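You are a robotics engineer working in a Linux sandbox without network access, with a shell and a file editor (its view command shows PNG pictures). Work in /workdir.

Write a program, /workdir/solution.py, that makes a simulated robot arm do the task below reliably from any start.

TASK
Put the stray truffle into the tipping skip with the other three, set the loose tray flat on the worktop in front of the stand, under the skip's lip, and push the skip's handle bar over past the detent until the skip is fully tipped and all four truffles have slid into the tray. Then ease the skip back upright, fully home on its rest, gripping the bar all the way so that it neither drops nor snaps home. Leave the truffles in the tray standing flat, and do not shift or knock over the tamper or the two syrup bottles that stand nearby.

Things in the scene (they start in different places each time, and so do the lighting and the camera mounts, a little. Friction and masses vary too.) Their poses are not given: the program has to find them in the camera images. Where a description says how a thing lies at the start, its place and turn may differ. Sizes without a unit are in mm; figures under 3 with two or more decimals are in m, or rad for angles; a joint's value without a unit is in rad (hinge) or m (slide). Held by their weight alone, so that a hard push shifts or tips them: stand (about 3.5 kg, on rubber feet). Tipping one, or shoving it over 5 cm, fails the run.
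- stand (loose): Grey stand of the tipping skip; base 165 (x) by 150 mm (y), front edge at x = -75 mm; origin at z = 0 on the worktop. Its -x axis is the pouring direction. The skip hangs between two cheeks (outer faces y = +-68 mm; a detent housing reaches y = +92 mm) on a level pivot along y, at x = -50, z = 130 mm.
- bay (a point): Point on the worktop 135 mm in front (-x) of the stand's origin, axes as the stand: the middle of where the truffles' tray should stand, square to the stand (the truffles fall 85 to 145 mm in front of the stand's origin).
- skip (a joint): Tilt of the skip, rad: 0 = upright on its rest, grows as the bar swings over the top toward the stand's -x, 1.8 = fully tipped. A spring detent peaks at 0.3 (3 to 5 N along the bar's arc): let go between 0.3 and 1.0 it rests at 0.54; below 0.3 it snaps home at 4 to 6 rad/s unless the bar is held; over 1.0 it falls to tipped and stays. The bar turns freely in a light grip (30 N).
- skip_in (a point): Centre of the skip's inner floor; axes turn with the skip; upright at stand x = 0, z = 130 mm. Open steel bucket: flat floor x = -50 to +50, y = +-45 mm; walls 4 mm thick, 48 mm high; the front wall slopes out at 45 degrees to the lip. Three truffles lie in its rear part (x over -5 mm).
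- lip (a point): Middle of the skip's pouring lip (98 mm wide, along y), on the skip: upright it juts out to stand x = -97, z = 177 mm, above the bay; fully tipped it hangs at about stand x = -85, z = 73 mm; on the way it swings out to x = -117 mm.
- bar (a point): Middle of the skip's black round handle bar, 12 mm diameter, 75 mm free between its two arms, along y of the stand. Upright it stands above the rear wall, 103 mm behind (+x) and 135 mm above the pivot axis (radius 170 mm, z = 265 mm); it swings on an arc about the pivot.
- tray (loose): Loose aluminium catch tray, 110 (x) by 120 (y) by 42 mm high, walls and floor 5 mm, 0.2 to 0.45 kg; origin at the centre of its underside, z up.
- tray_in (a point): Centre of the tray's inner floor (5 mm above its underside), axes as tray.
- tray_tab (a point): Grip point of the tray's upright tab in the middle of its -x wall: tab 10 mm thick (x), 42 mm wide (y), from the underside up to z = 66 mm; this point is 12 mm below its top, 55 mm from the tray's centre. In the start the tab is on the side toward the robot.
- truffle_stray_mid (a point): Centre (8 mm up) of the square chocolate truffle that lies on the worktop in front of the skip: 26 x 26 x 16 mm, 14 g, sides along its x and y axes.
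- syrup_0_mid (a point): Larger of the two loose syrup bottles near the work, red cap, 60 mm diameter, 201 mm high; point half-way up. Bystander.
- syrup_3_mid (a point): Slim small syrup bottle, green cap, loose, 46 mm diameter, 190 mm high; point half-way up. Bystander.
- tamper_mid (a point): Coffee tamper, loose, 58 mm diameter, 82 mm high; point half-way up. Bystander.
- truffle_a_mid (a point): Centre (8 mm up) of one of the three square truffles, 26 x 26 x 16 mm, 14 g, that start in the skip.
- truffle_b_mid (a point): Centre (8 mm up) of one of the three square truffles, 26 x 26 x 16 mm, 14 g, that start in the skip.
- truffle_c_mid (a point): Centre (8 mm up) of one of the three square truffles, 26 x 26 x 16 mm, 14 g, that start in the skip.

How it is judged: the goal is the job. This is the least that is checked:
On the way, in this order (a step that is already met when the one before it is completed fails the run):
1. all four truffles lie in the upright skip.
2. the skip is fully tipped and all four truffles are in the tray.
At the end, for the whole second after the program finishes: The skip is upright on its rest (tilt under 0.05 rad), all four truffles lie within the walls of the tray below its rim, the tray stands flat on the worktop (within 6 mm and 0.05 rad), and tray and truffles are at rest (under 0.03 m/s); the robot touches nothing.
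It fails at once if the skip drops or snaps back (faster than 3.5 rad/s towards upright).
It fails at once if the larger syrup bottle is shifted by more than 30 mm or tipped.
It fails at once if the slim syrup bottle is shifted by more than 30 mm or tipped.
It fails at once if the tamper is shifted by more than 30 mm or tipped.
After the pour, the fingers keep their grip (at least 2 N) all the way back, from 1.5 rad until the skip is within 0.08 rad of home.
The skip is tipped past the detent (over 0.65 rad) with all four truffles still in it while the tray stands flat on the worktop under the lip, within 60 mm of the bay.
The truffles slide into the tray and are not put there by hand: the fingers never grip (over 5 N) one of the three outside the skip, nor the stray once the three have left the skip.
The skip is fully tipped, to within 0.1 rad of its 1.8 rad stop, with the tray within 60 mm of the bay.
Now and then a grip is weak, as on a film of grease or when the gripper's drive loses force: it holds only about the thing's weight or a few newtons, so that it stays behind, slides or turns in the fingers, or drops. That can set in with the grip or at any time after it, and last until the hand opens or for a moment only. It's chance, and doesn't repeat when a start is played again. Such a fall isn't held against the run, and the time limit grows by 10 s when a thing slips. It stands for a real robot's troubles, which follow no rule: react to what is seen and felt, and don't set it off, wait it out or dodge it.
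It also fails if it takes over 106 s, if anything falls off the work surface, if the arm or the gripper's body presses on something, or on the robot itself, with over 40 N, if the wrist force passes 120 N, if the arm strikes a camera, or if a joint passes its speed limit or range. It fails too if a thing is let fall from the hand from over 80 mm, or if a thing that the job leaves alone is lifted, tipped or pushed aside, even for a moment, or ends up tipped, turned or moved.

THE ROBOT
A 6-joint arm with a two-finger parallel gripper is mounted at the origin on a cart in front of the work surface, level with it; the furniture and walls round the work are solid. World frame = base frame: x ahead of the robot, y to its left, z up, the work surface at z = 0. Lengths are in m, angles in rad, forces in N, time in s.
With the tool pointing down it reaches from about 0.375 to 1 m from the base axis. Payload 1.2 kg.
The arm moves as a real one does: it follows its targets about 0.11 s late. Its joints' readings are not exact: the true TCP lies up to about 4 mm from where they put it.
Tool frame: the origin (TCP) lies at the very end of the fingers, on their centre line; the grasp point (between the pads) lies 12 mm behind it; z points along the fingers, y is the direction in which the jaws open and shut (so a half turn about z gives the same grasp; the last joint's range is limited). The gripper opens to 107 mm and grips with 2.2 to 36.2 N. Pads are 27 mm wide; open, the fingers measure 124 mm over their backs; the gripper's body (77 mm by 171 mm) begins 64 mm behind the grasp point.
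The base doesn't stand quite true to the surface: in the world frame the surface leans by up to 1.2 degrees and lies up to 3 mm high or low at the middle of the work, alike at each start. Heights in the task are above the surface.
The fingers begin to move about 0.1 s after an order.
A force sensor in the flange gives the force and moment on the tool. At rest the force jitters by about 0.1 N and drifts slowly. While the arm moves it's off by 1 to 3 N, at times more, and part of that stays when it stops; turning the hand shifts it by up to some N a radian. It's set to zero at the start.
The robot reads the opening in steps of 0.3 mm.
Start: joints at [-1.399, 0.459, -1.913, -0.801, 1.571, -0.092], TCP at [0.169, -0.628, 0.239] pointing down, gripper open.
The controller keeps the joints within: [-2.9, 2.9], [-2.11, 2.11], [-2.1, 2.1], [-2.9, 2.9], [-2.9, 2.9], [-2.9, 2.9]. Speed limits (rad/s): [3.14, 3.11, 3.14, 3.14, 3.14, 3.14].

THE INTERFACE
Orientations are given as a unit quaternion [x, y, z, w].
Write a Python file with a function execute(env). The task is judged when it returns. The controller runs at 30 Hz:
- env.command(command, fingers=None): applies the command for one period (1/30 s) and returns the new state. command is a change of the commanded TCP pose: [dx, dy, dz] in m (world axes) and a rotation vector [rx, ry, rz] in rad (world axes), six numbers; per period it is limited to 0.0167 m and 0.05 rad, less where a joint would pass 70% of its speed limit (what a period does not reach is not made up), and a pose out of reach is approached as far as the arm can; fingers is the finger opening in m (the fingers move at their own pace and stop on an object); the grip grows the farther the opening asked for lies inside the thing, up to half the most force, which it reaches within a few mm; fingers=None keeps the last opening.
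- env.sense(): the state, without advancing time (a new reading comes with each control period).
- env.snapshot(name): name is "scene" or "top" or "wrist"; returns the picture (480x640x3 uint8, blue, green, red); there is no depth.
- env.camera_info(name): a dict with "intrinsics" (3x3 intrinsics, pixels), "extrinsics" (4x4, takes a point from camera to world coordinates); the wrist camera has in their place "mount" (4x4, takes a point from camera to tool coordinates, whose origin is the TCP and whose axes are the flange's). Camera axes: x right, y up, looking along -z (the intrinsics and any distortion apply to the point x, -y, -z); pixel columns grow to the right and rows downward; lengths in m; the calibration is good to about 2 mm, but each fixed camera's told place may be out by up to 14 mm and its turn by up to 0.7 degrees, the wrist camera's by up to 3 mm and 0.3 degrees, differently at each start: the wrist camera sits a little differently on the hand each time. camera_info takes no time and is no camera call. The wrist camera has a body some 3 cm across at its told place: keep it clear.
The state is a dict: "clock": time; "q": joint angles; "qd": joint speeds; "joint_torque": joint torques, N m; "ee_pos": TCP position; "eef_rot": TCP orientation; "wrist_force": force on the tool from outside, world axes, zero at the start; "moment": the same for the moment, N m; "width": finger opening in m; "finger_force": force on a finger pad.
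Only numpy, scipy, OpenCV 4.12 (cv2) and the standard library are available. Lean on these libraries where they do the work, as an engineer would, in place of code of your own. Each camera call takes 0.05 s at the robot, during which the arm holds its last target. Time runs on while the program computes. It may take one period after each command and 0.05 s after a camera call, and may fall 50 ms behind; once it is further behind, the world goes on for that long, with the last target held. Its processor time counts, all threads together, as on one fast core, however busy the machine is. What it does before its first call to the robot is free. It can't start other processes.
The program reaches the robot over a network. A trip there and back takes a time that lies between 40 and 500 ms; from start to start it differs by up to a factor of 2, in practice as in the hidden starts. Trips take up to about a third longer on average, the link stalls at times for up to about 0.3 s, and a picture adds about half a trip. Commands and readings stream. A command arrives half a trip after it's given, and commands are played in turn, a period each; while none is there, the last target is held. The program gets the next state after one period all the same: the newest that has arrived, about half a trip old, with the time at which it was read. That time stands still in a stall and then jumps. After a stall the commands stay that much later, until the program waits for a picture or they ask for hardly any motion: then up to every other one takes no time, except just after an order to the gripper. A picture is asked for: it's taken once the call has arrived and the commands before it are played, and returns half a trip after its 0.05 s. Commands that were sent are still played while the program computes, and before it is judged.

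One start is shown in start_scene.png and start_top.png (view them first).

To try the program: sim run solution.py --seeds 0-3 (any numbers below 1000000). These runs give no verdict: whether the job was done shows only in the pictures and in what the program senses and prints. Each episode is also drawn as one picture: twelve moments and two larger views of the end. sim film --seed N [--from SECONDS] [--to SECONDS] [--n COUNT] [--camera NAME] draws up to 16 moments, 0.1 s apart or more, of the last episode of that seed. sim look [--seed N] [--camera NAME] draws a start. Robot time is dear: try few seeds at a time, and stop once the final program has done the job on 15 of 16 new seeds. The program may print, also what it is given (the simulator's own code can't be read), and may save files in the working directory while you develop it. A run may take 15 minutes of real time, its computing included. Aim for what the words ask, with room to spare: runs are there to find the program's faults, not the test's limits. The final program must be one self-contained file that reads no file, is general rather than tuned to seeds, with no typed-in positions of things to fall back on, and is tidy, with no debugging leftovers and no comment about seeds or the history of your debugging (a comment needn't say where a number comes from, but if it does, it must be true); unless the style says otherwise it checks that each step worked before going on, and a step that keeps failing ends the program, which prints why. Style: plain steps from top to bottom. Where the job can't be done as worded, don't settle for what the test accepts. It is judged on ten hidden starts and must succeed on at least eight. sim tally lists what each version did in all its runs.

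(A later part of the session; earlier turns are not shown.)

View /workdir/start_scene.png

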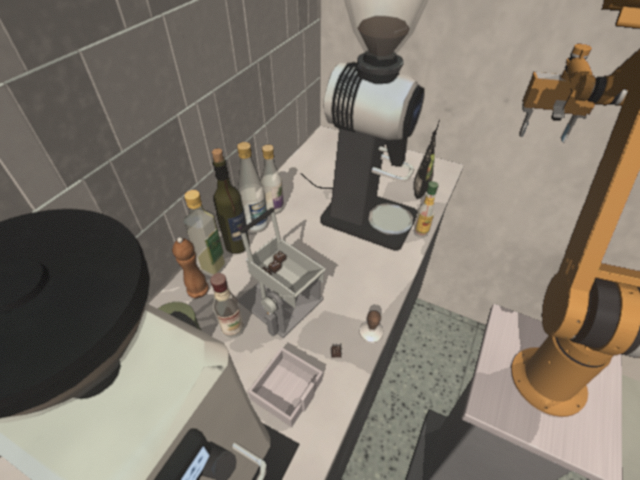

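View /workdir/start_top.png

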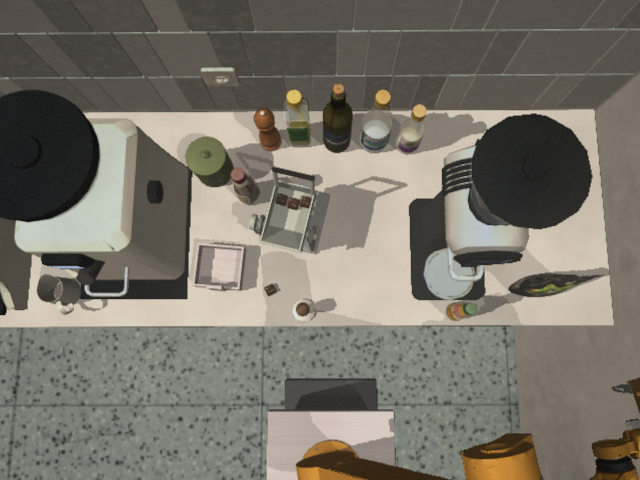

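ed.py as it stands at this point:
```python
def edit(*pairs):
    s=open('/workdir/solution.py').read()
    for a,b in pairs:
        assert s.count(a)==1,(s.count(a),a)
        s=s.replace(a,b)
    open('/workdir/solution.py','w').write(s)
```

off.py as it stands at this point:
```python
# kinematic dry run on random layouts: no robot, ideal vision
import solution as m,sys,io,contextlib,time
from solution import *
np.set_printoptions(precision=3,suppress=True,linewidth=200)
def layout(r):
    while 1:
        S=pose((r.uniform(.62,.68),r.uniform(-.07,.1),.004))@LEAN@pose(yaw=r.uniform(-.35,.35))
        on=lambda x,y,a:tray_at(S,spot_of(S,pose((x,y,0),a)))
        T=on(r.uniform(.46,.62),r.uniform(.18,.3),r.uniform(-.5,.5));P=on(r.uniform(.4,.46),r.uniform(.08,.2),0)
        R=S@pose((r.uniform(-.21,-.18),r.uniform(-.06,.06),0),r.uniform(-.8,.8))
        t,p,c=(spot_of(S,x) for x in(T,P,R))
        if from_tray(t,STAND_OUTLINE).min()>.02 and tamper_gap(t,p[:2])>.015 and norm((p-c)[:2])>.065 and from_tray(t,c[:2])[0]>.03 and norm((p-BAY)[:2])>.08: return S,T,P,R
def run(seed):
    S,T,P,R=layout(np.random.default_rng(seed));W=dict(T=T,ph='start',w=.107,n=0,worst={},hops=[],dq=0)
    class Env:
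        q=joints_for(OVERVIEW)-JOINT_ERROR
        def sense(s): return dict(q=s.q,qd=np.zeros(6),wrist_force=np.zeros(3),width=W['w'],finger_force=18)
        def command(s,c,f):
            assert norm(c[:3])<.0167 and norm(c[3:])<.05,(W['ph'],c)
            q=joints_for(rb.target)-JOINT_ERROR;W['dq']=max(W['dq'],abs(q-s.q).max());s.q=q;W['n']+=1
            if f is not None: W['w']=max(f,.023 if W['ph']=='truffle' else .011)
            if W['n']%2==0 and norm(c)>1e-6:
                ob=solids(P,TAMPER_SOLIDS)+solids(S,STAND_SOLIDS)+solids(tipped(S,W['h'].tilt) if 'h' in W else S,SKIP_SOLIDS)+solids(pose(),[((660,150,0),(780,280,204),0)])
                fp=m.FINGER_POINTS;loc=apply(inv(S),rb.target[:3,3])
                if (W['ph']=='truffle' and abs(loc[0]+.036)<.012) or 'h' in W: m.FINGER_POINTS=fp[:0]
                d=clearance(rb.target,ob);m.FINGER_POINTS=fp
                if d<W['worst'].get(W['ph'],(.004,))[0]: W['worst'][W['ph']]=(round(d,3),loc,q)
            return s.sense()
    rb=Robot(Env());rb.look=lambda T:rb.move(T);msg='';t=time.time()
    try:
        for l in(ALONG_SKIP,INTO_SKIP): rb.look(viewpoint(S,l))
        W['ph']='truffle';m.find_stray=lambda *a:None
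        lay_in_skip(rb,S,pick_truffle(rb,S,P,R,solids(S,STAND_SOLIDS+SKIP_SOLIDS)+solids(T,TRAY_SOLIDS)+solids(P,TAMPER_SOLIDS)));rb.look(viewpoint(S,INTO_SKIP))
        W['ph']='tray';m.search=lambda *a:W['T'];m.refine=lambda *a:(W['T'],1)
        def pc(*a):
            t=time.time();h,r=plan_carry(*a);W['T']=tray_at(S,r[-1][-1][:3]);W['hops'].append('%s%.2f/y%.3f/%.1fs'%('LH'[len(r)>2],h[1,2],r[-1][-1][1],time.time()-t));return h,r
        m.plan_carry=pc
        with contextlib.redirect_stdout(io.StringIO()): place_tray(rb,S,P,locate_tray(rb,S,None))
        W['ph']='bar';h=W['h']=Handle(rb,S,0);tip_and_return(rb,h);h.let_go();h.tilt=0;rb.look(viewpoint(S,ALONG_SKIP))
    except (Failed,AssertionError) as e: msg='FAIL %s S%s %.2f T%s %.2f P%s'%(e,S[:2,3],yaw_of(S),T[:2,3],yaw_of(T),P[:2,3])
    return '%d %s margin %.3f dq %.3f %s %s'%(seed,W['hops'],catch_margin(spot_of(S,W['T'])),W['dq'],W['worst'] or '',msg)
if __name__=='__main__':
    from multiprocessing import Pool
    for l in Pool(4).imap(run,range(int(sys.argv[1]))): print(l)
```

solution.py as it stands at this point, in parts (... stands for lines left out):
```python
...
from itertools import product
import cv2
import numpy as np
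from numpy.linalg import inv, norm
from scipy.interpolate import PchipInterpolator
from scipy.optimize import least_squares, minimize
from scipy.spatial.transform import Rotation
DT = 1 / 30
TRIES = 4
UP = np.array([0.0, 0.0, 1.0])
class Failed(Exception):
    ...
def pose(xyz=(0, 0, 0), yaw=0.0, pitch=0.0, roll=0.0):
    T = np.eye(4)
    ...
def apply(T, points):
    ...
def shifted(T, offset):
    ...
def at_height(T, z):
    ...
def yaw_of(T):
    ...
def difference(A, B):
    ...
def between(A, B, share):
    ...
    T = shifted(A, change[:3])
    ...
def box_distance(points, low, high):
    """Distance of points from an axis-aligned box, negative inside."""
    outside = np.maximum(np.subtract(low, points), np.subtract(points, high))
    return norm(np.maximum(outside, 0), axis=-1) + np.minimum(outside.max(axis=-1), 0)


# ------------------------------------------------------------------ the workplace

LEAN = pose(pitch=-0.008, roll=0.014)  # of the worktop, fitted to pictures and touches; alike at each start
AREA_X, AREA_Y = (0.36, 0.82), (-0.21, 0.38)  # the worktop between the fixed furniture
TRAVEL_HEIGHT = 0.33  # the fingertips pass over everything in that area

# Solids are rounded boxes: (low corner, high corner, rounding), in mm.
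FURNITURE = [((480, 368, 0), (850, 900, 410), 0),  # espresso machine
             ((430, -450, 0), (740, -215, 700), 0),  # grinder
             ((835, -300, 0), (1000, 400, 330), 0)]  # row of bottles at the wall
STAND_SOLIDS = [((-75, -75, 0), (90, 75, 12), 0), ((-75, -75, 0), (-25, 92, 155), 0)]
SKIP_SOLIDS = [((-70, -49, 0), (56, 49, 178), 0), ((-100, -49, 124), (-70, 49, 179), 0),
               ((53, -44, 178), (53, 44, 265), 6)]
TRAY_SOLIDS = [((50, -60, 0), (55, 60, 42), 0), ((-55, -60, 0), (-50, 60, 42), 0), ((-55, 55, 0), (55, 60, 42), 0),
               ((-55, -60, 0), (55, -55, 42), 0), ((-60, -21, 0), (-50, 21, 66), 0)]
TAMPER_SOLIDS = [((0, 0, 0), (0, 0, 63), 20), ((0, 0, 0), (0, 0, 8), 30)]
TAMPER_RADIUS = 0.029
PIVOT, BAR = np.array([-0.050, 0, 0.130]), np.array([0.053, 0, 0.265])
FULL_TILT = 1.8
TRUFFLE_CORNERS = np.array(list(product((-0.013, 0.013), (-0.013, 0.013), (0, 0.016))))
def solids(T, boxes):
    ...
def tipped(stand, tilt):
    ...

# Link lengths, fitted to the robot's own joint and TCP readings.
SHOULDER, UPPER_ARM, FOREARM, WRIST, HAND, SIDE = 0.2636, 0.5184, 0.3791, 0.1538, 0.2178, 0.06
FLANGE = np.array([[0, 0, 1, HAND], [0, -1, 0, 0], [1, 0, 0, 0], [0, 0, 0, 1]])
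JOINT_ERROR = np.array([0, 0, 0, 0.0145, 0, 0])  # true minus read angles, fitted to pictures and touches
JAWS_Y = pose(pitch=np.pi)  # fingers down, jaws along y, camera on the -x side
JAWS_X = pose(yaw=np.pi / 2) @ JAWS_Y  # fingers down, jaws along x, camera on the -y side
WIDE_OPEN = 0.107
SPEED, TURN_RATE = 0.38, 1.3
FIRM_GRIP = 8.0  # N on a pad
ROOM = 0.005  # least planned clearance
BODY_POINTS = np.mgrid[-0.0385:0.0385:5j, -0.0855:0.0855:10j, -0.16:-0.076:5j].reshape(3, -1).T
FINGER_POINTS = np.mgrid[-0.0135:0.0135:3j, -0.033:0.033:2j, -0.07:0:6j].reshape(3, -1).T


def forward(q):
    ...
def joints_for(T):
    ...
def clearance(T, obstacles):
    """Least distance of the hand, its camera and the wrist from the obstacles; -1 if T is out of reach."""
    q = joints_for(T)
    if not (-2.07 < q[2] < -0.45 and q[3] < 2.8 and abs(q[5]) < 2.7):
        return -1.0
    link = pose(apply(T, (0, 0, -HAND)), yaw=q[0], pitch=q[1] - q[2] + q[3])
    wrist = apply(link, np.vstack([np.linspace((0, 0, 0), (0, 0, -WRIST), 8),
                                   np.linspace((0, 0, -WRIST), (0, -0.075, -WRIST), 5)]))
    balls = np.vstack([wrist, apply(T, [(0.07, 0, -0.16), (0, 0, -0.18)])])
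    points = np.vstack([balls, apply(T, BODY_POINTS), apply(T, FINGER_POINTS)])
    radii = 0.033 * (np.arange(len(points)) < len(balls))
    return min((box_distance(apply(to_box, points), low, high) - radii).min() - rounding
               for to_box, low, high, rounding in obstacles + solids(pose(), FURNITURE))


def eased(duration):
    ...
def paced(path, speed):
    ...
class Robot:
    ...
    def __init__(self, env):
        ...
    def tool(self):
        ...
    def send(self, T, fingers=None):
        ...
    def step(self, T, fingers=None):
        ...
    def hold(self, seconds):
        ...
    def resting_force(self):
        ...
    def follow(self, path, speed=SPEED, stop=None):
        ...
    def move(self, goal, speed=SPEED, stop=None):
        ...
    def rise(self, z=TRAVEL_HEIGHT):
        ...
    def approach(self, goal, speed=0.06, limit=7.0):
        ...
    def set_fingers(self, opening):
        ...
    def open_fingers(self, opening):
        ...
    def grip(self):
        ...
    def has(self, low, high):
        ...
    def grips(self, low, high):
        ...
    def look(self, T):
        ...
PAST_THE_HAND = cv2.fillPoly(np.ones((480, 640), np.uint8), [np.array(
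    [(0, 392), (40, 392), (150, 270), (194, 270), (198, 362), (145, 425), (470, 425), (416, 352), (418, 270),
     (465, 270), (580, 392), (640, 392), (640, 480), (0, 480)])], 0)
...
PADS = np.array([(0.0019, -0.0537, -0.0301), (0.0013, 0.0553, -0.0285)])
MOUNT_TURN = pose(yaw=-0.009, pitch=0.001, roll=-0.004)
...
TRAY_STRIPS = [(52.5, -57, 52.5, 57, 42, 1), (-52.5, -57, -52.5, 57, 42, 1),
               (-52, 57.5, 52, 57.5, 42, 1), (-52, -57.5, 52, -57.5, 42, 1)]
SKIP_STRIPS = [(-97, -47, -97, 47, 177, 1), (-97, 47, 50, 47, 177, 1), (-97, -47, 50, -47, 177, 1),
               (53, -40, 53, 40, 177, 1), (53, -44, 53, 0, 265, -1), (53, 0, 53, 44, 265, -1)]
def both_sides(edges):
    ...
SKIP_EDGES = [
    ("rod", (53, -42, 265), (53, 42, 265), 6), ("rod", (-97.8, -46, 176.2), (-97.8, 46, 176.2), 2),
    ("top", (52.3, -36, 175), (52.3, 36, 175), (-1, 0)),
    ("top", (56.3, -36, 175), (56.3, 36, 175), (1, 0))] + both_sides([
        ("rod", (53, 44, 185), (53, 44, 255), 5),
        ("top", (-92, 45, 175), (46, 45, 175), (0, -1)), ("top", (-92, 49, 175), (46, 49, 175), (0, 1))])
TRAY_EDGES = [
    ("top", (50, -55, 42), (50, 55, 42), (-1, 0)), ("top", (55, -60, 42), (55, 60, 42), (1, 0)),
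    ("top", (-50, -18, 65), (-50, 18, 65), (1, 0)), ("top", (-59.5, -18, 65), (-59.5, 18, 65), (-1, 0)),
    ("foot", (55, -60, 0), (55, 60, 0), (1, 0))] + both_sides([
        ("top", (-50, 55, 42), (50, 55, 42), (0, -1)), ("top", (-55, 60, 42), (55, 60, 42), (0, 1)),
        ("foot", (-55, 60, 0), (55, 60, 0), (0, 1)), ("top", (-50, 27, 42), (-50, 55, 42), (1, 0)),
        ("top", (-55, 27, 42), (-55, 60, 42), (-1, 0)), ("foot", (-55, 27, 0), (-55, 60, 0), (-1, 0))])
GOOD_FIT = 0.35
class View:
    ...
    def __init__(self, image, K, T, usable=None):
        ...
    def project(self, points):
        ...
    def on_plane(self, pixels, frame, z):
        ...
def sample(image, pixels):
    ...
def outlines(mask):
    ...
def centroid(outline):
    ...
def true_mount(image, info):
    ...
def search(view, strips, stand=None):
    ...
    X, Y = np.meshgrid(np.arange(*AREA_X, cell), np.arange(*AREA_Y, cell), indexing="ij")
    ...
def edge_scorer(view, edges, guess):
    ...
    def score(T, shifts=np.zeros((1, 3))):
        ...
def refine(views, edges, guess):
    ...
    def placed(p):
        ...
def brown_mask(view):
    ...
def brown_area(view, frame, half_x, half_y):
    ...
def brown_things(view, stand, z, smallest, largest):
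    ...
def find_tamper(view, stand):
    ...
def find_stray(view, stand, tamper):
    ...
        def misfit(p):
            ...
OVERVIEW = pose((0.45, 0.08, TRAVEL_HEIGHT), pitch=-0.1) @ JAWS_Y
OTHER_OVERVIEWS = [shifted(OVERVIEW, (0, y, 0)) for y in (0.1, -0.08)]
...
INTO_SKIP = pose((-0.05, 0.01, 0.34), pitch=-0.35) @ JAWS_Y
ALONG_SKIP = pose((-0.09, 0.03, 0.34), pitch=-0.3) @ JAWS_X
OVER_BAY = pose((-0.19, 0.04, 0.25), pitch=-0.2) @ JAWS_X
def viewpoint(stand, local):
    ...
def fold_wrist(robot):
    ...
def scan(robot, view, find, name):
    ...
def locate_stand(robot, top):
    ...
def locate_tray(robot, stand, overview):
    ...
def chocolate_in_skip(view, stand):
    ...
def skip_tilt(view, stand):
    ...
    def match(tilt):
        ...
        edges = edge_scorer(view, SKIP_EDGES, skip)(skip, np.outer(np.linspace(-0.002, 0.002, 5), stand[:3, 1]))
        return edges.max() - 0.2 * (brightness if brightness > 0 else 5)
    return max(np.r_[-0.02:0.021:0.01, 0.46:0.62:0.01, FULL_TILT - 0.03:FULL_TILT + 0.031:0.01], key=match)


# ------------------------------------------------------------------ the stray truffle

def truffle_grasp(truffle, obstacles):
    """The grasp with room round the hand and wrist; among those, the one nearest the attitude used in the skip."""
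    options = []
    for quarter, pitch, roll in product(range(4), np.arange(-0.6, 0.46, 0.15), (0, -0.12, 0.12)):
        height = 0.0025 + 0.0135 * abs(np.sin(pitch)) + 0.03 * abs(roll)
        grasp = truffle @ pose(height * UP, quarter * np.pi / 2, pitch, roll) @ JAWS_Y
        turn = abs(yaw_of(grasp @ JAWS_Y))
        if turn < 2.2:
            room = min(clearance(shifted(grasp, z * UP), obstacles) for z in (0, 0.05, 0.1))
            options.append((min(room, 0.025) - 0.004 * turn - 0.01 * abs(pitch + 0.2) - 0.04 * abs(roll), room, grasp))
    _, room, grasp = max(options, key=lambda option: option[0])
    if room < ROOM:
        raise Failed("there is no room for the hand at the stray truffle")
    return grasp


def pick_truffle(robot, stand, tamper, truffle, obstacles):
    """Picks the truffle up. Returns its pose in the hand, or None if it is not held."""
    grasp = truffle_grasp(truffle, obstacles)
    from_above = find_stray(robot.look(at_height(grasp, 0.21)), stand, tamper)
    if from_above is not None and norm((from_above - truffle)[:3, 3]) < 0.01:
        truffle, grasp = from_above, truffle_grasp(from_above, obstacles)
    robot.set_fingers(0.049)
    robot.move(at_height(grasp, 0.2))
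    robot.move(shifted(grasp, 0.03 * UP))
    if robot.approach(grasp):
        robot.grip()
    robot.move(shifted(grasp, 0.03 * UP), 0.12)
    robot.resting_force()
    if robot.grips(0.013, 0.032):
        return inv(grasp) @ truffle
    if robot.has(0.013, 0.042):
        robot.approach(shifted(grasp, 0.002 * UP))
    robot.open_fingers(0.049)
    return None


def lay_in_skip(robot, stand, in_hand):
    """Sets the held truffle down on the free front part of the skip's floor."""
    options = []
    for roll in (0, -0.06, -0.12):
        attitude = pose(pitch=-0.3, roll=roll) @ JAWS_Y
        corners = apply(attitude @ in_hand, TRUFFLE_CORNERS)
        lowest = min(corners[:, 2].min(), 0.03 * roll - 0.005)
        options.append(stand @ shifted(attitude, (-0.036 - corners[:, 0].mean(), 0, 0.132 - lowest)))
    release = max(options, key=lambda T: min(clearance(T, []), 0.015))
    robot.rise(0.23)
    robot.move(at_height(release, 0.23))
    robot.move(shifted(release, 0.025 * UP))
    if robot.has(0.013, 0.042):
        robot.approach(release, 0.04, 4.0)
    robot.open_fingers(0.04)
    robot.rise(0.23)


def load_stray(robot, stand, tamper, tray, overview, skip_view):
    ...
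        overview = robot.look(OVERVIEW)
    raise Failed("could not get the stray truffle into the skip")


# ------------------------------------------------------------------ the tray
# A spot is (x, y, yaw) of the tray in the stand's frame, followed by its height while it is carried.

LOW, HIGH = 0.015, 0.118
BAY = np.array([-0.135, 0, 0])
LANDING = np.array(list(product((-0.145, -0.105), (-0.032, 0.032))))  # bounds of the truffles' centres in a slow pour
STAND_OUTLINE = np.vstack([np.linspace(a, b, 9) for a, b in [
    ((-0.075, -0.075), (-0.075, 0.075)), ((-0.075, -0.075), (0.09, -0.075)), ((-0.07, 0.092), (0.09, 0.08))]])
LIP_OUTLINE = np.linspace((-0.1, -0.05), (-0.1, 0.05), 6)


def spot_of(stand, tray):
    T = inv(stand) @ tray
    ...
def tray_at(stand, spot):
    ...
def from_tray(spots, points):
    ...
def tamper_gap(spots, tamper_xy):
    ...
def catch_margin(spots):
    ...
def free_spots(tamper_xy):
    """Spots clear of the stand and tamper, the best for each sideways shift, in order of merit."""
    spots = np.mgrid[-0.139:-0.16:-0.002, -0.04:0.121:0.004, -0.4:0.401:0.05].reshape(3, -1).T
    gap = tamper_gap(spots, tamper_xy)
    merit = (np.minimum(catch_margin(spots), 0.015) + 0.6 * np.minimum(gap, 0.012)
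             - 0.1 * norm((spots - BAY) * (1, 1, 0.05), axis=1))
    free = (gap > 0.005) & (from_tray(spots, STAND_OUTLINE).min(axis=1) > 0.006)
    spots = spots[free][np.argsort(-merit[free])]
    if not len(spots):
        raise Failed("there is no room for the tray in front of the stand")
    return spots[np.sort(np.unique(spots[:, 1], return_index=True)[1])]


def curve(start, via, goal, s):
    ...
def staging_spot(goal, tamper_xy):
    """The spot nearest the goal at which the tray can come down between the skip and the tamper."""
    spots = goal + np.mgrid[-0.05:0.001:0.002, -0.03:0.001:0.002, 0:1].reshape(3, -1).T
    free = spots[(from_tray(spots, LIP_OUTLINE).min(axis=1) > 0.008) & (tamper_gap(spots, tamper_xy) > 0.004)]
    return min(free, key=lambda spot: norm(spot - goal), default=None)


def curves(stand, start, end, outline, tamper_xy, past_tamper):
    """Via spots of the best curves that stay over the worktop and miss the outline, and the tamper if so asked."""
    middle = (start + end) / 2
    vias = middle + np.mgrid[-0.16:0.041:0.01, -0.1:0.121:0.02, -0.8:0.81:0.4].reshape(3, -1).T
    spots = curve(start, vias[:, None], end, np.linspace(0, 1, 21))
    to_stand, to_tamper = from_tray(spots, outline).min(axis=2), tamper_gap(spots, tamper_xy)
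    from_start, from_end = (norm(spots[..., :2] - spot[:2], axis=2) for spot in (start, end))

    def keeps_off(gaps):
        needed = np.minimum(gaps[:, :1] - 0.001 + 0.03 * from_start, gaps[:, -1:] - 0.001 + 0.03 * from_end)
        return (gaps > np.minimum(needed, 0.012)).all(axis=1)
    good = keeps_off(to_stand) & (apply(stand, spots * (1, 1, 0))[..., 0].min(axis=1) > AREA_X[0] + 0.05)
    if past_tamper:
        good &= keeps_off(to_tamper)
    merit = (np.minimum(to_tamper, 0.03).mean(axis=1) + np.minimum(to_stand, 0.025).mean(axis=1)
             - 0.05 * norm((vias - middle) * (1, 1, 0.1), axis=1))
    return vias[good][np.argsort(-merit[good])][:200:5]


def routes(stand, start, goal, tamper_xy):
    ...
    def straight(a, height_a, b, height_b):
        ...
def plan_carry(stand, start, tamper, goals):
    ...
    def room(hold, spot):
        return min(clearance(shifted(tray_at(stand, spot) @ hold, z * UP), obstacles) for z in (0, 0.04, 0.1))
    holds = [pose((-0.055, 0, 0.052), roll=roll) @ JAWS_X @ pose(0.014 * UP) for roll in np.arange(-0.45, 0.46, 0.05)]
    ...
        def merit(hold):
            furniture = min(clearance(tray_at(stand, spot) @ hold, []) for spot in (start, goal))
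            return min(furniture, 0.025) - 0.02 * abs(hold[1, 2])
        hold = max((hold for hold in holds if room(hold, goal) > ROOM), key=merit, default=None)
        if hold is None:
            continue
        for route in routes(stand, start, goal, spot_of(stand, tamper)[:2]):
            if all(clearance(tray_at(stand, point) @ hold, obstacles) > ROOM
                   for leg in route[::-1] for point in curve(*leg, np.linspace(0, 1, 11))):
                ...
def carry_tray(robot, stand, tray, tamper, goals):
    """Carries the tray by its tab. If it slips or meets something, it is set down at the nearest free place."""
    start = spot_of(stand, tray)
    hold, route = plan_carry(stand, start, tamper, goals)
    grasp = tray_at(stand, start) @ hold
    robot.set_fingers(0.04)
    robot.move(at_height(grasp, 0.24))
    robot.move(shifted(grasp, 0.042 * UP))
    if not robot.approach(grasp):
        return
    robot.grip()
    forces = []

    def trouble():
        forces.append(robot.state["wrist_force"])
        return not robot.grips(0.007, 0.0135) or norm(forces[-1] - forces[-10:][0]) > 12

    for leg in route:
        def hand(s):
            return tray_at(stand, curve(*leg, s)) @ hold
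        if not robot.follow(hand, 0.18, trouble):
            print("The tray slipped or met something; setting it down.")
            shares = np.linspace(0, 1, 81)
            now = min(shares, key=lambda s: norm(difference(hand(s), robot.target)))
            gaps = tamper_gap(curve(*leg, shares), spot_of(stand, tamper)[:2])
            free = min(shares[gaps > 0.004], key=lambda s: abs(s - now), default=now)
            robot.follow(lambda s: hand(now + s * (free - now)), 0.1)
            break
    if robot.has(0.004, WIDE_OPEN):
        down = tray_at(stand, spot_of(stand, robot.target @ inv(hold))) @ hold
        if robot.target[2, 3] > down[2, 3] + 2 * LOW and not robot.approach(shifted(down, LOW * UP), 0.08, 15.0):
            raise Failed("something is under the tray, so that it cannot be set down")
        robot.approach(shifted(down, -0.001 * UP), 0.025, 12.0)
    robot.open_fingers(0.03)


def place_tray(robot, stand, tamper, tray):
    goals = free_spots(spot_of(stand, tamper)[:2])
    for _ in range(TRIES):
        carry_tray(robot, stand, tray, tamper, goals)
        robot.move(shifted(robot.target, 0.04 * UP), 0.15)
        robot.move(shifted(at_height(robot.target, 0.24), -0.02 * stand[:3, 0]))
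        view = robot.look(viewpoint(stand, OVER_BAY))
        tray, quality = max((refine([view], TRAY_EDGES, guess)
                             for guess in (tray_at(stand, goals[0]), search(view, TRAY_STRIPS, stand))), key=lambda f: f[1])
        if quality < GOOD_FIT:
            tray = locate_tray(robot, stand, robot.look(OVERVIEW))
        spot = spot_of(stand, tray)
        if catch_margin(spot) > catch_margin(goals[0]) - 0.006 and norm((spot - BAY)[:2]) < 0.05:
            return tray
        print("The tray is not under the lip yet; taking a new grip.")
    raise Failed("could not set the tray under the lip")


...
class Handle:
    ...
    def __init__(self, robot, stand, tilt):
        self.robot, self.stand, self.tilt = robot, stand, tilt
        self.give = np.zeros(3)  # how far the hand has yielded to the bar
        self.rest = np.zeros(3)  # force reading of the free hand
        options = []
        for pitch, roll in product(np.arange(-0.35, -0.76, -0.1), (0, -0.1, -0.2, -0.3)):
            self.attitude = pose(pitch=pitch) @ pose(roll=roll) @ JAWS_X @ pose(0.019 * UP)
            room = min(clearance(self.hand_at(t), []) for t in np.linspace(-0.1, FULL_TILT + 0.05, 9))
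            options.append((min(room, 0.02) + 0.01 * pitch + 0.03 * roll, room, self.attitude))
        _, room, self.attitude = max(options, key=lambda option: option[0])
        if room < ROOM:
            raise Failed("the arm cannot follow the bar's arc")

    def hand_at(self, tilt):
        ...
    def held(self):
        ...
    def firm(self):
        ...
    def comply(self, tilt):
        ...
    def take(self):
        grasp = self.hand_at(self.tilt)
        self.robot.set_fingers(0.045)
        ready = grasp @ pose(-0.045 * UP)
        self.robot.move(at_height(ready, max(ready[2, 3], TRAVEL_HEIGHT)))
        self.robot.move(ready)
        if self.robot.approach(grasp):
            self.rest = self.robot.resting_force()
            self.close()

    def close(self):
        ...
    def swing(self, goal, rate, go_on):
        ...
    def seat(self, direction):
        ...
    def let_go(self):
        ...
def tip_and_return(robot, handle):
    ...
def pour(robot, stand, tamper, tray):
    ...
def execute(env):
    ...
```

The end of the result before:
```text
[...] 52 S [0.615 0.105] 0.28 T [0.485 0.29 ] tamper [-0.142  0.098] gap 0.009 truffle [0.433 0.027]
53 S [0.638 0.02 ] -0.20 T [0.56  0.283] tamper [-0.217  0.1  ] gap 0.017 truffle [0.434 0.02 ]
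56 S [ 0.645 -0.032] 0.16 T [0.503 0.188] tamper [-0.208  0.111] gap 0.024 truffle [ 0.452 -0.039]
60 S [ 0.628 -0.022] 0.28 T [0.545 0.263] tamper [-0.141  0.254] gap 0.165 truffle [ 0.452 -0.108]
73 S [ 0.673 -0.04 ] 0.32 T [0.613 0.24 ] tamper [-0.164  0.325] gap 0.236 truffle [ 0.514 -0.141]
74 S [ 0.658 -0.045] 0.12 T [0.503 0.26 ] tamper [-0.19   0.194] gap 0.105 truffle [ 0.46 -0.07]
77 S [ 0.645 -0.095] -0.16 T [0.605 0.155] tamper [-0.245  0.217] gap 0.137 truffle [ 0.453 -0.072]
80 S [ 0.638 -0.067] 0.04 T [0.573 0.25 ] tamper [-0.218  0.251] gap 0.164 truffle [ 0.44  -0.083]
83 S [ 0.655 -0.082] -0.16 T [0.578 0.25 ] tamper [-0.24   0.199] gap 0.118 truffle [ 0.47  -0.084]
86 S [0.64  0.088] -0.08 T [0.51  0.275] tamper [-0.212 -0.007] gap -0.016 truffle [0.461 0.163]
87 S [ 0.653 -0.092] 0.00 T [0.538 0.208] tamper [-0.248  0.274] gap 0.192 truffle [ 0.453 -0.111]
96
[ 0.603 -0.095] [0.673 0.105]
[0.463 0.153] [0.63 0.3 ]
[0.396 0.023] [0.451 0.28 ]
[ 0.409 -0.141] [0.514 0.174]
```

```bash
cd /workdir; python3 - <<'E'
from ed import edit
s=open('solution.py').read()
a,b=s.index("def truffle_grasp("),s.index("def lay_in_skip")
new='''def truffle_grasp(truffle, obstacles):
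    """Poses (above, near, grasp) with room round the hand and wrist, in an attitude close to that used in the skip."""
    options = []
    for offset in [(0, 0), (-0.03, 0.04), (-0.02, 0.08)]:
        for quarter, pitch, roll in product(range(4), np.arange(-0.6, 0.61, 0.15), (0, -0.14, 0.14)):
            height = 0.0025 + 0.0135 * abs(np.sin(pitch)) + 0.03 * abs(roll)
            grasp = truffle @ pose(height * UP, quarter * np.pi / 2, pitch, roll) @ JAWS_Y
            near, above = shifted(grasp, 0.03 * UP), at_height(shifted(grasp, (*offset, 0)), OVER_SKIP)
            turn = abs(yaw_of(grasp @ JAWS_Y))
            if turn < 2.2 and (room := clearance(grasp, obstacles)) > ROOM:
                room = min(room, *(clearance(between(near, above, s), obstacles) for s in (0, 0.15, 0.3, 0.5, 0.75, 1)))
                merit = min(room, 0.025) - 0.004 * turn - 0.01 * abs(pitch + 0.2) - 0.05 * abs(roll)
                options.append((room > ROOM, merit, (above, near, grasp)))
        if any(merit > 0.01 for _, merit, _ in options):
            break
    if not any(fits for fits, *_ in options):
        raise Failed("there is no room for the hand at the stray truffle")
    return max(options, key=lambda option: option[:2])[2]


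def pick_truffle(robot, stand, tamper, truffle, obstacles):
    """Picks the truffle up. Returns its pose in the hand, or None if it is not held."""
    above, near, grasp = truffle_grasp(truffle, obstacles)
    closer = find_stray(robot.look(above), stand, tamper)
    if closer is not None and norm(correction := (closer - truffle)[:3, 3]) < ROOM:
        truffle, near, grasp = (shifted(T, correction) for T in (truffle, near, grasp))
    robot.open_fingers(0.049)
    robot.move(near, 0.3)
    if robot.approach(grasp):
        robot.grip()
    robot.move(near, 0.12)
    robot.resting_force()
    held = robot.grips(0.013, 0.032)
    if not held:
        if robot.has(0.013, 0.042):
            robot.approach(shifted(grasp, 0.002 * UP))
        robot.open_fingers(0.049)
        robot.move(near, 0.12)
    robot.move(above)
    return inv(grasp) @ truffle if held else None


'''
open('solution.py','w').write(s[:a]+new+s[b:])
edit(("TRAVEL_HEIGHT = 0.33  # the fingertips pass over everything in that area\n","TRAVEL_HEIGHT = 0.33  # the fingertips pass over everything in that area\nOVER_SKIP = 0.225  # they pass over everything but the skip's handle\nBOTTLE_TOP = 0.208  # the wrist stays above the syrup bottles, wherever they stand\n"),
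("             ((430, -450, 0), (740, -215, 700), 0),  # grinder\n","             ((430, -450, 0), (740, -210, 35), 0),  # grinder: foot,\n             ((430, -450, 0), (740, -236, 310), 0),  # column\n             ((450, -450, 310), (740, -216, 700), 0),  # and drum\n"),
('''    return min((box_distance(apply(to_box, points), low, high) - radii).min() - rounding
               for to_box, low, high, rounding in obstacles + solids(pose(), FURNITURE))''','''    return min(wrist[:, 2].min() - WRIST_RADIUS - BOTTLE_TOP,
               *((box_distance(apply(to_box, points), low, high) - radii).min() - rounding
                 for to_box, low, high, rounding in obstacles + solids(pose(), FURNITURE)))'''),
("radii = 0.033 *","radii = WRIST_RADIUS *"),("WIDE_OPEN = 0.107\n","WIDE_OPEN, WRIST_RADIUS = 0.107, 0.033\n"),
("    robot.rise(0.23)\n    robot.move(at_height(release, 0.23))\n","    robot.move(at_height(release, OVER_SKIP))\n"),
("    robot.open_fingers(0.04)\n    robot.rise(0.23)\n","    robot.open_fingers(0.04)\n    robot.rise(OVER_SKIP)\n"),
("        robot.rise(0.23)\n",""),
("-0.03:0.001:0.002, 0:1]","-0.08:0.081:0.004, 0:1]"),
('''    free = spots[(from_tray(spots, LIP_OUTLINE).min(axis=1) > 0.008) & (tamper_gap(spots, tamper_xy) > 0.004)]''','''    way_in = tamper_gap(np.linspace(spots, goal, 9), tamper_xy).min(axis=0)
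    free = spots[(from_tray(spots, np.vstack([STAND_OUTLINE, LIP_OUTLINE])).min(axis=1) > 0.008) & (way_in > 0.004)]'''),
('''    good = keeps_off(to_stand) & (apply(stand, spots * (1, 1, 0))[..., 0].min(axis=1) > AREA_X[0] + 0.05)
''','''    corners = spots[..., :2] @ [[1], [1j]] + np.exp(1j * spots[..., 2:]) * TRAY_CORNERS
    corners = complex(*stand[:2, 3]) + np.exp(1j * yaw_of(stand)) * corners
    x, y = corners.real.max(axis=2), corners.imag.max(axis=2)
    good = (keeps_off(to_stand) & keeps_off(AREA_Y[1] - y) & (corners.real.mean(axis=2).min(axis=1) > AREA_X[0] + 0.05)
            & (x.max(axis=1) < x[0, [0, -1]].max() + 0.004))  # never back towards the bottles
'''),
("LOW, HIGH = 0.015, 0.118\n","LOW, HIGH = 0.015, 0.118\nTRAY_CORNERS = np.array([complex(x, y) for x, y in product((-0.055, 0.055), (-0.06, 0.06))])\n"),
("-0.04:0.121:0.004","-0.048:0.121:0.004"),
('''    if not len(spots):
        raise Failed("there is no room for the tray in front of the stand")''','''    if not len(spots) or catch_margin(spots[0]) < -0.008:
        raise Failed("the tamper stands where the tray has to go")'''),
("for z in (0, 0.04, 0.1))\n    holds","for z in (0, 0.04, 0.1, 0.19))\n    holds"),
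("robot.move(at_height(grasp, 0.24))","robot.move(at_height(grasp, OVER_SKIP))"),("at_height(robot.target, 0.24)","at_height(robot.target, OVER_SKIP)"),
("np.linspace(0, 1, 11))","np.linspace(0, 1, 3 + int(norm(leg[2, :2] - leg[0, :2]) / 0.012)))"),
("(0, -0.1, -0.2, -0.3)):","np.arange(0, -0.41, -0.1)):"),
("self.robot.move(at_height(ready, max(ready[2, 3], TRAVEL_HEIGHT)))","self.robot.move(at_height(grasp @ pose(-0.07 * UP), max(ready[2, 3], TRAVEL_HEIGHT)))"),
)
s=open('off.py').read()
s=s.replace("layout(np.random.default_rng(seed));","LAY[seed];").replace("def layout","import pickle;LAY=pickle.load(open('d/lay.pkl','rb'))\ndef layout").replace("range(int(sys.argv[1]))","[int(a) for a in sys.argv[1:]] or LAY")
open('off.py','w').write(s)
E
time OMP_NUM_THREADS=1 python3 off.py > off.txt; grep -c "\['L" off.txt; grep -E "FAIL|\{|', '|margin (-|0.00)" off.txt
```

```text
0
0 [] margin -0.188 dq 0.045  FAIL there is no room for the hand at the stray truffle S[ 0.658 -0.007] -0.36 T[0.525 0.243] 0.20 P[0.4   0.181]
1 [] margin -0.295 dq 0.050  FAIL there is no room for the hand at the stray truffle S[ 0.603 -0.055] 0.04 T[0.463 0.258] 0.00 P[0.409 0.136]
2 [] margin -0.165 dq 0.042  FAIL there is no room for the hand at the stray truffle S[0.67  0.058] -0.28 T[0.59  0.278] -0.44 P[0.405 0.189]
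3 [] margin -0.179 dq 0.043  FAIL there is no room for the hand at the stray truffle S[0.638 0.088] 0.12 T[0.483 0.273] 0.36 P[0.448 0.135]
4 [] margin -0.163 dq 0.041  FAIL there is no room for the hand at the stray truffle S[0.643 0.053] -0.32 T[0.598 0.263] -0.36 P[0.407 0.176]
5 [] margin -0.190 dq 0.046  FAIL there is no room for the hand at the stray truffle S[ 0.67  -0.005] -0.16 T[0.465 0.228] -0.48 P[0.405 0.133]
6 [] margin -0.250 dq 0.046  FAIL there is no room for the hand at the stray truffle S[ 0.64  -0.025] -0.32 T[0.558 0.295] -0.44 P[0.411 0.189]
7 [] margin -0.162 dq 0.042  FAIL there is no room for the hand at the stray truffle S[0.653 0.088] -0.20 T[0.525 0.298] 0.28 P[0.397 0.151]
8 [] margin -0.197 dq 0.046  FAIL there is no room for the hand at the stray truffle S[0.658 0.055] 0.20 T[0.595 0.24 ] -0.12 P[0.438 0.145]
9 [] margin -0.287 dq 0.048  FAIL there is no room for the hand at the stray truffle S[ 0.653 -0.002] 0.20 T[0.55 0.28] -0.20 P[0.406 0.195]
10 [] margin -0.172 dq 0.045  FAIL there is no room for the hand at the stray truffle S[ 0.658 -0.005] -0.24 T[0.62 0.22] 0.36 P[0.441 0.185]
11 [] margin -0.169 dq 0.043  FAIL there is no room for the hand at the stray truffle S[0.658 0.078] -0.12 T[0.625 0.268] -0.20 P[0.401 0.149]
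12 [] margin -0.149 dq 0.042  FAIL there is no room for the hand at the stray truffle S[0.64 0.05] -0.24 T[0.528 0.26 ] -0.40 P[0.42  0.122]
13 [] margin -0.238 dq 0.049  FAIL there is no room for the hand at the stray truffle S[ 0.66 -0.05] 0.16 T[0.593 0.198] 0.24 P[0.423 0.141]
14 [] margin -0.254 dq 0.050  FAIL there is no room for the hand at the stray truffle S[ 0.65  -0.045] 0.24 T[0.493 0.2  ] 0.20 P[0.428 0.07 ]
15 [] margin -0.175 dq 0.045  FAIL there is no room for the hand at the stray truffle S[ 0.645 -0.017] -0.32 T[0.555 0.215] -0.16 P[0.397 0.158]
16 [] margin -0.137 dq 0.043  FAIL there is no room for the hand at the stray truffle S[0.64  0.073] -0.12 T[0.515 0.253] 0.36 P[0.414 0.185]
17 [] margin -0.185 dq 0.048  FAIL there is no room for the hand at the stray truffle S[ 0.63  -0.065] -0.28 T[0.573 0.168] -0.32 P[0.417 0.178]
18 [] margin -0.193 dq 0.043  FAIL there is no room for the hand at the stray truffle S[0.653 0.035] -0.24 T[0.595 0.27 ] -0.28 P[0.426 0.184]
19 [] margin -0.220 dq 0.044  FAIL there is no room for the hand at the stray truffle S[0.645 0.008] -0.32 T[0.545 0.285] 0.00 P[0.428 0.162]
20 [] margin -0.134 dq 0.044  FAIL there is no room for the hand at the stray truffle S[0.658 0.058] 0.00 T[0.513 0.218] 0.48 P[0.404 0.174]
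21 [] margin -0.215 dq 0.049  FAIL there is no room for the hand at the stray truffle S[ 0.655 -0.045] 0.28 T[0.615 0.16 ] 0.28 P[0.401 0.165]
22 [] margin -0.312 dq 0.050  FAIL there is no room for the hand at the stray truffle S[ 0.625 -0.045] 0.28 T[0.598 0.253] 0.12 P[0.435 0.121]
23 [] margin -0.147 dq 0.041  FAIL there is no room for the hand at the stray truffle S[0.65  0.065] -0.28 T[0.498 0.278] -0.28 P[0.414 0.049]
24 [] margin -0.317 dq 0.050  FAIL there is no room for the hand at the stray truffle S[ 0.64  -0.082] 0.00 T[0.568 0.258] -0.40 P[0.419 0.198]
26 [] margin -0.201 dq 0.044  FAIL there is no room for the hand at the stray truffle S[0.65  0.058] 0.12 T[0.493 0.278] -0.32 P[0.41  0.159]
27 [] margin -0.289 dq 0.049  FAIL there is no room for the hand at the stray truffle S[ 0.64  -0.055] -0.12 T[0.503 0.283] -0.28 P[0.419 0.145]
28 [] margin -0.094 dq 0.041  FAIL there is no room for the hand at the stray truffle S[0.655 0.065] -0.36 T[0.543 0.235] 0.44 P[0.397 0.16 ]
29 [] margin -0.258 dq 0.047  FAIL there is no room for the hand at the stray truffle S[ 0.648 -0.015] -0.16 T[0.623 0.275] -0.12 P[0.446 0.124]
30 [] margin -0.217 dq 0.044  FAIL there is no room for the hand at the stray truffle S[0.618 0.07 ] 0.04 T[0.55  0.295] -0.40 P[0.414 0.172]
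31 [] margin -0.216 dq 0.046  FAIL there is no room for the hand at the stray truffle S[0.633 0.013] -0.04 T[0.488 0.27 ] -0.36 P[0.403 0.145]
32 [] margin -0.189 dq 0.045  FAIL there is no room for the hand at the stray truffle S[0.645 0.023] -0.16 T[0.54  0.258] 0.20 P[0.398 0.19 ]
33 [] margin -0.279 dq 0.049  FAIL there is no room for the hand at the stray truffle S[ 0.658 -0.052] 0.00 T[0.603 0.238] -0.28 P[0.409 0.194]
34 [] margin -0.176 dq 0.044  FAIL there is no room for the hand at the stray truffle S[0.63  0.063] 0.12 T[0.533 0.26 ] 0.40 P[0.427 0.186]
35 [] margin -0.345 dq 0.050  FAIL there is no room for the hand at the stray truffle S[ 0.628 -0.085] 0.12 T[0.585 0.275] 0.40 P[0.41  0.134]
36 [] margin -0.139 dq 0.042  FAIL there is no room for the hand at the stray truffle S[0.655 0.088] -0.08 T[0.538 0.268] 0.36 P[0.403 0.177]
37 [] margin -0.219 dq 0.048  FAIL there is no room for the hand at the stray truffle S[ 0.628 -0.03 ] 0.12 T[0.57  0.185] -0.44 P[0.408 0.145]
38 [] margin -0.249 dq 0.049  FAIL there is no room for the hand at the stray truffle S[ 0.655 -0.06 ] 0.08 T[0.588 0.2  ] 0.00 P[0.398 0.161]
39 [] margin -0.252 dq 0.050  FAIL there is no room for the hand at the stray truffle S[ 0.655 -0.072] 0.00 T[0.558 0.208] -0.40 P[0.416 0.174]
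40 [] margin -0.256 dq 0.046  FAIL there is no room for the hand at the stray truffle S[ 0.65 -0.03] -0.32 T[0.575 0.283] -0.16 P[0.403 0.164]
41 [] margin -0.208 dq 0.045  FAIL there is no room for the hand at the stray truffle S[0.643 0.08 ] 0.24 T[0.588 0.28 ] 0.08 P[0.434 0.202]
42 [] margin -0.264 dq 0.049  FAIL there is no room for the hand at the stray truffle S[ 0.64 -0.07] 0.12 T[0.56  0.195] -0.12 P[0.439 0.159]
43 [] margin -0.253 dq 0.048  FAIL there is no room for the hand at the stray truffle S[ 0.618 -0.022] 0.04 T[0.548 0.248] 0.00 P[0.43 0.21]
44 [] margin -0.295 dq 0.049  FAIL there is no room for the hand at the stray truffle S[ 0.63  -0.042] 0.32 T[0.543 0.23 ] -0.16 P[0.419 0.168]
45 [] margin -0.193 dq 0.045  FAIL there is no room for the hand at the stray truffle S[0.623 0.078] 0.20 T[0.538 0.27 ] 0.08 P[0.426 0.195]
46 [] margin -0.176 dq 0.047  FAIL there is no room for the hand at the stray truffle S[ 0.635 -0.01 ] 0.08 T[0.573 0.185] 0.28 P[0.432 0.185]
47 [] margin -0.189 dq 0.045  FAIL there is no room for the hand at the stray truffle S[0.638 0.035] 0.04 T[0.528 0.253] 0.32 P[0.4   0.159]
48 [] margin -0.186 dq 0.042  FAIL there is no room for the hand at the stray truffle S[0.615 0.1  ] 0.12 T[0.568 0.288] 0.00 P[0.445 0.205]
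49 [] margin -0.185 dq 0.045  FAIL there is no room for the hand at the stray truffle S[0.635 0.045] 0.08 T[0.573 0.25 ] 0.48 P[0.397 0.155]
50 [] margin -0.298 dq 0.049  FAIL there is no room for the hand at the stray truffle S[ 0.62  -0.005] 0.32 T[0.595 0.27 ] 0.04 P[0.412 0.209]
51 [] margin -0.245 dq 0.049  FAIL there is no room for the hand at the stray truffle S[ 0.643 -0.057] -0.20 T[0.55 0.24] 0.20 P[0.431 0.212]
52 [] margin -0.196 dq 0.044  FAIL there is no room for the hand at the stray truffle S[0.615 0.105] 0.28 T[0.485 0.29 ] -0.20 P[0.451 0.16 ]
53 [] margin -0.210 dq 0.045  FAIL there is no room for the hand at the stray truffle S[0.638 0.02 ] -0.20 T[0.56  0.283] 0.16 P[0.444 0.161]
54 [] margin -0.203 dq 0.050  FAIL there is no room for the hand at the stray truffle S[ 0.618 -0.062] 0.04 T[0.528 0.155] -0.36 P[0.45 0.28]
55 [] margin -0.253 dq 0.050  FAIL there is no room for the hand at the stray truffle S[ 0.635 -0.07 ] -0.20 T[0.535 0.245] 0.44 P[0.401 0.184]
56 [] margin -0.215 dq 0.048  FAIL there is no room for the hand at the stray truffle S[ 0.645 -0.032] 0.16 T[0.503 0.188] -0.16 P[0.422 0.044]
57 [] margin -0.189 dq 0.047  FAIL there is no room for the hand at the stray truffle S[ 0.625 -0.017] -0.12 T[0.558 0.218] 0.20 P[0.42  0.162]
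58 [] margin -0.246 dq 0.049  FAIL there is no room for the hand at the stray truffle S[ 0.663 -0.05 ] -0.20 T[0.573 0.248] -0.36 P[0.422 0.175]
59 [] margin -0.219 dq 0.048  FAIL there is no room for the hand at the stray truffle S[ 0.663 -0.035] -0.12 T[0.518 0.23 ] 0.48 P[0.397 0.156]
60 [] margin -0.295 dq 0.049  FAIL there is no room for the hand at the stray truffle S[ 0.628 -0.022] 0.28 T[0.545 0.263] 0.12 P[0.421 0.183]
61 [] margin -0.179 dq 0.044  FAIL there is no room for the hand at the stray truffle S[0.623 0.04 ] -0.20 T[0.478 0.273] 0.48 P[0.399 0.166]
62 [] margin -0.328 dq 0.048  FAIL there is no room for the hand at the stray truffle S[ 0.663 -0.025] 0.16 T[0.585 0.3  ] -0.08 P[0.401 0.182]
63 [] margin -0.207 dq 0.046  FAIL there is no room for the hand at the stray truffle S[0.628 0.015] 0.00 T[0.57  0.233] -0.20 P[0.437 0.207]
64 [] margin -0.160 dq 0.044  FAIL there is no room for the hand at the stray truffle S[0.658 0.053] -0.16 T[0.575 0.258] 0.12 P[0.417 0.19 ]
65 [] margin -0.211 dq 0.045  FAIL there is no room for the hand at the stray truffle S[0.668 0.023] -0.20 T[0.605 0.275] -0.48 P[0.435 0.197]
66 [] margin -0.218 dq 0.044  FAIL there is no room for the hand at the stray truffle S[0.66 0.06] 0.08 T[0.558 0.288] -0.08 P[0.442 0.179]
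67 [] margin -0.184 dq 0.050  FAIL there is no room for the hand at the stray truffle S[ 0.618 -0.07 ] -0.16 T[0.535 0.153] -0.16 P[0.403 0.156]
69 [] margin -0.226 dq 0.046  FAIL there is no room for the hand at the stray truffle S[0.66 0.  ] 0.00 T[0.623 0.25 ] 0.28 P[0.437 0.173]
70 [] margin -0.221 dq 0.047  FAIL there is no room for the hand at the stray truffle S[0.635 0.045] 0.32 T[0.525 0.26 ] -0.48 P[0.407 0.168]
72 [] margin -0.194 dq 0.044  FAIL there is no room for the hand at the stray truffle S[0.665 0.005] -0.28 T[0.563 0.268] -0.44 P[0.434 0.212]
73 [] margin -0.302 dq 0.049  FAIL there is no room for the hand at the stray truffle S[ 0.673 -0.04 ] 0.32 T[0.613 0.24 ] -0.36 P[0.415 0.217]
74 [] margin -0.297 dq 0.049  FAIL there is no room for the hand at the stray truffle S[ 0.658 -0.045] 0.12 T[0.503 0.26 ] 0.24 P[0.446 0.125]
75 [] margin -0.260 dq 0.049  FAIL there is no room for the hand at the stray truffle S[ 0.648 -0.05 ] 0.12 T[0.555 0.233] 0.44 P[0.401 0.183]
76 [] margin -0.297 dq 0.049  FAIL there is no room for the hand at the stray truffle S[ 0.665 -0.08 ] 0.16 T[0.568 0.235] 0.48 P[0.432 0.162]
77 [] margin -0.225 dq 0.051  FAIL there is no room for the hand at the stray truffle S[ 0.645 -0.095] -0.16 T[0.605 0.155] -0.40 P[0.437 0.159]
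78 [] margin -0.188 dq 0.046  FAIL there is no room for the hand at the stray truffle S[0.65 0.06] 0.20 T[0.528 0.245] -0.20 P[0.423 0.129]
79 [] margin -0.136 dq 0.041  FAIL there is no room for the hand at the stray truffle S[0.663 0.075] -0.36 T[0.525 0.278] -0.12 P[0.435 0.206]
80 [] margin -0.291 dq 0.050  FAIL there is no room for the hand at the stray truffle S[ 0.638 -0.067] 0.04 T[0.573 0.25 ] 0.28 P[0.409 0.175]
81 [] margin -0.189 dq 0.048  FAIL there is no room for the hand at the stray truffle S[0.65  0.008] 0.28 T[0.52  0.188] -0.24 P[0.396 0.187]
82 [] margin -0.237 dq 0.046  FAIL there is no room for the hand at the stray truffle S[0.653 0.058] 0.32 T[0.5   0.283] -0.20 P[0.397 0.156]
83 [] margin -0.294 dq 0.050  FAIL there is no room for the hand at the stray truffle S[ 0.655 -0.082] -0.16 T[0.578 0.25 ] -0.12 P[0.45  0.152]
84 [] margin -0.290 dq 0.050  FAIL there is no room for the hand at the stray truffle S[ 0.653 -0.057] 0.24 T[0.513 0.228] -0.16 P[0.416 0.121]
85 [] margin -0.196 dq 0.044  FAIL there is no room for the hand at the stray truffle S[0.653 0.013] -0.24 T[0.583 0.258] 0.00 P[0.421 0.215]
86 [] margin -0.143 dq 0.042  FAIL there is no room for the hand at the stray truffle S[0.64  0.088] -0.08 T[0.51  0.275] -0.40 P[0.429 0.097]
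87 [] margin -0.277 dq 0.050  FAIL there is no room for the hand at the stray truffle S[ 0.653 -0.092] 0.00 T[0.538 0.208] 0.00 P[0.404 0.181]
88 [] margin -0.327 dq 0.049  FAIL there is no room for the hand at the stray truffle S[ 0.633 -0.05 ] 0.12 T[0.568 0.275] -0.20 P[0.425 0.198]
89 [] margin -0.235 dq 0.047  FAIL there is no room for the hand at the stray truffle S[ 0.608 -0.04 ] -0.36 T[0.528 0.265] 0.16 P[0.399 0.156]
90 [] margin -0.271 dq 0.050  FAIL there is no room for the hand at the stray truffle S[ 0.628 -0.06 ] -0.08 T[0.513 0.255] 0.36 P[0.4   0.173]
91 [] margin -0.226 dq 0.046  FAIL there is no room for the hand at the stray truffle S[0.663 0.038] 0.20 T[0.63  0.258] 0.12 P[0.43  0.192]
92 [] margin -0.272 dq 0.051  FAIL there is no room for the hand at the stray truffle S[ 0.65  -0.095] -0.20 T[0.615 0.225] 0.08 P[0.43  0.204]
93 [] margin -0.200 dq 0.046  FAIL there is no room for the hand at the stray truffle S[0.645 0.005] -0.08 T[0.57  0.235] -0.08 P[0.418 0.183]
94 [] margin -0.168 dq 0.043  FAIL there is no room for the hand at the stray truffle S[0.62  0.018] -0.32 T[0.518 0.258] 0.36 P[0.411 0.187]
95 [] margin -0.177 dq 0.047  FAIL there is no room for the hand at the stray truffle S[ 0.66  -0.015] -0.08 T[0.613 0.198] 0.28 P[0.442 0.165]
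96 [] margin -0.156 dq 0.043  FAIL there is no room for the hand at the stray truffle S[0.653 0.07 ] 0.00 T[0.553 0.265] 0.44 P[0.411 0.19 ]
98 [] margin -0.078 dq 0.041  FAIL there is no room for the hand at the stray truffle S[0.64  0.103] -0.16 T[0.493 0.238] -0.48 P[0.412 0.023]
99 [] margin -0.298 dq 0.049  FAIL there is no room for the hand at the stray truffle S[ 0.655 -0.017] 0.32 T[0.628 0.258] 0.04 P[0.402 0.148]

real	0m21.185s
user	1m19.247s
sys	0m0.332s
```

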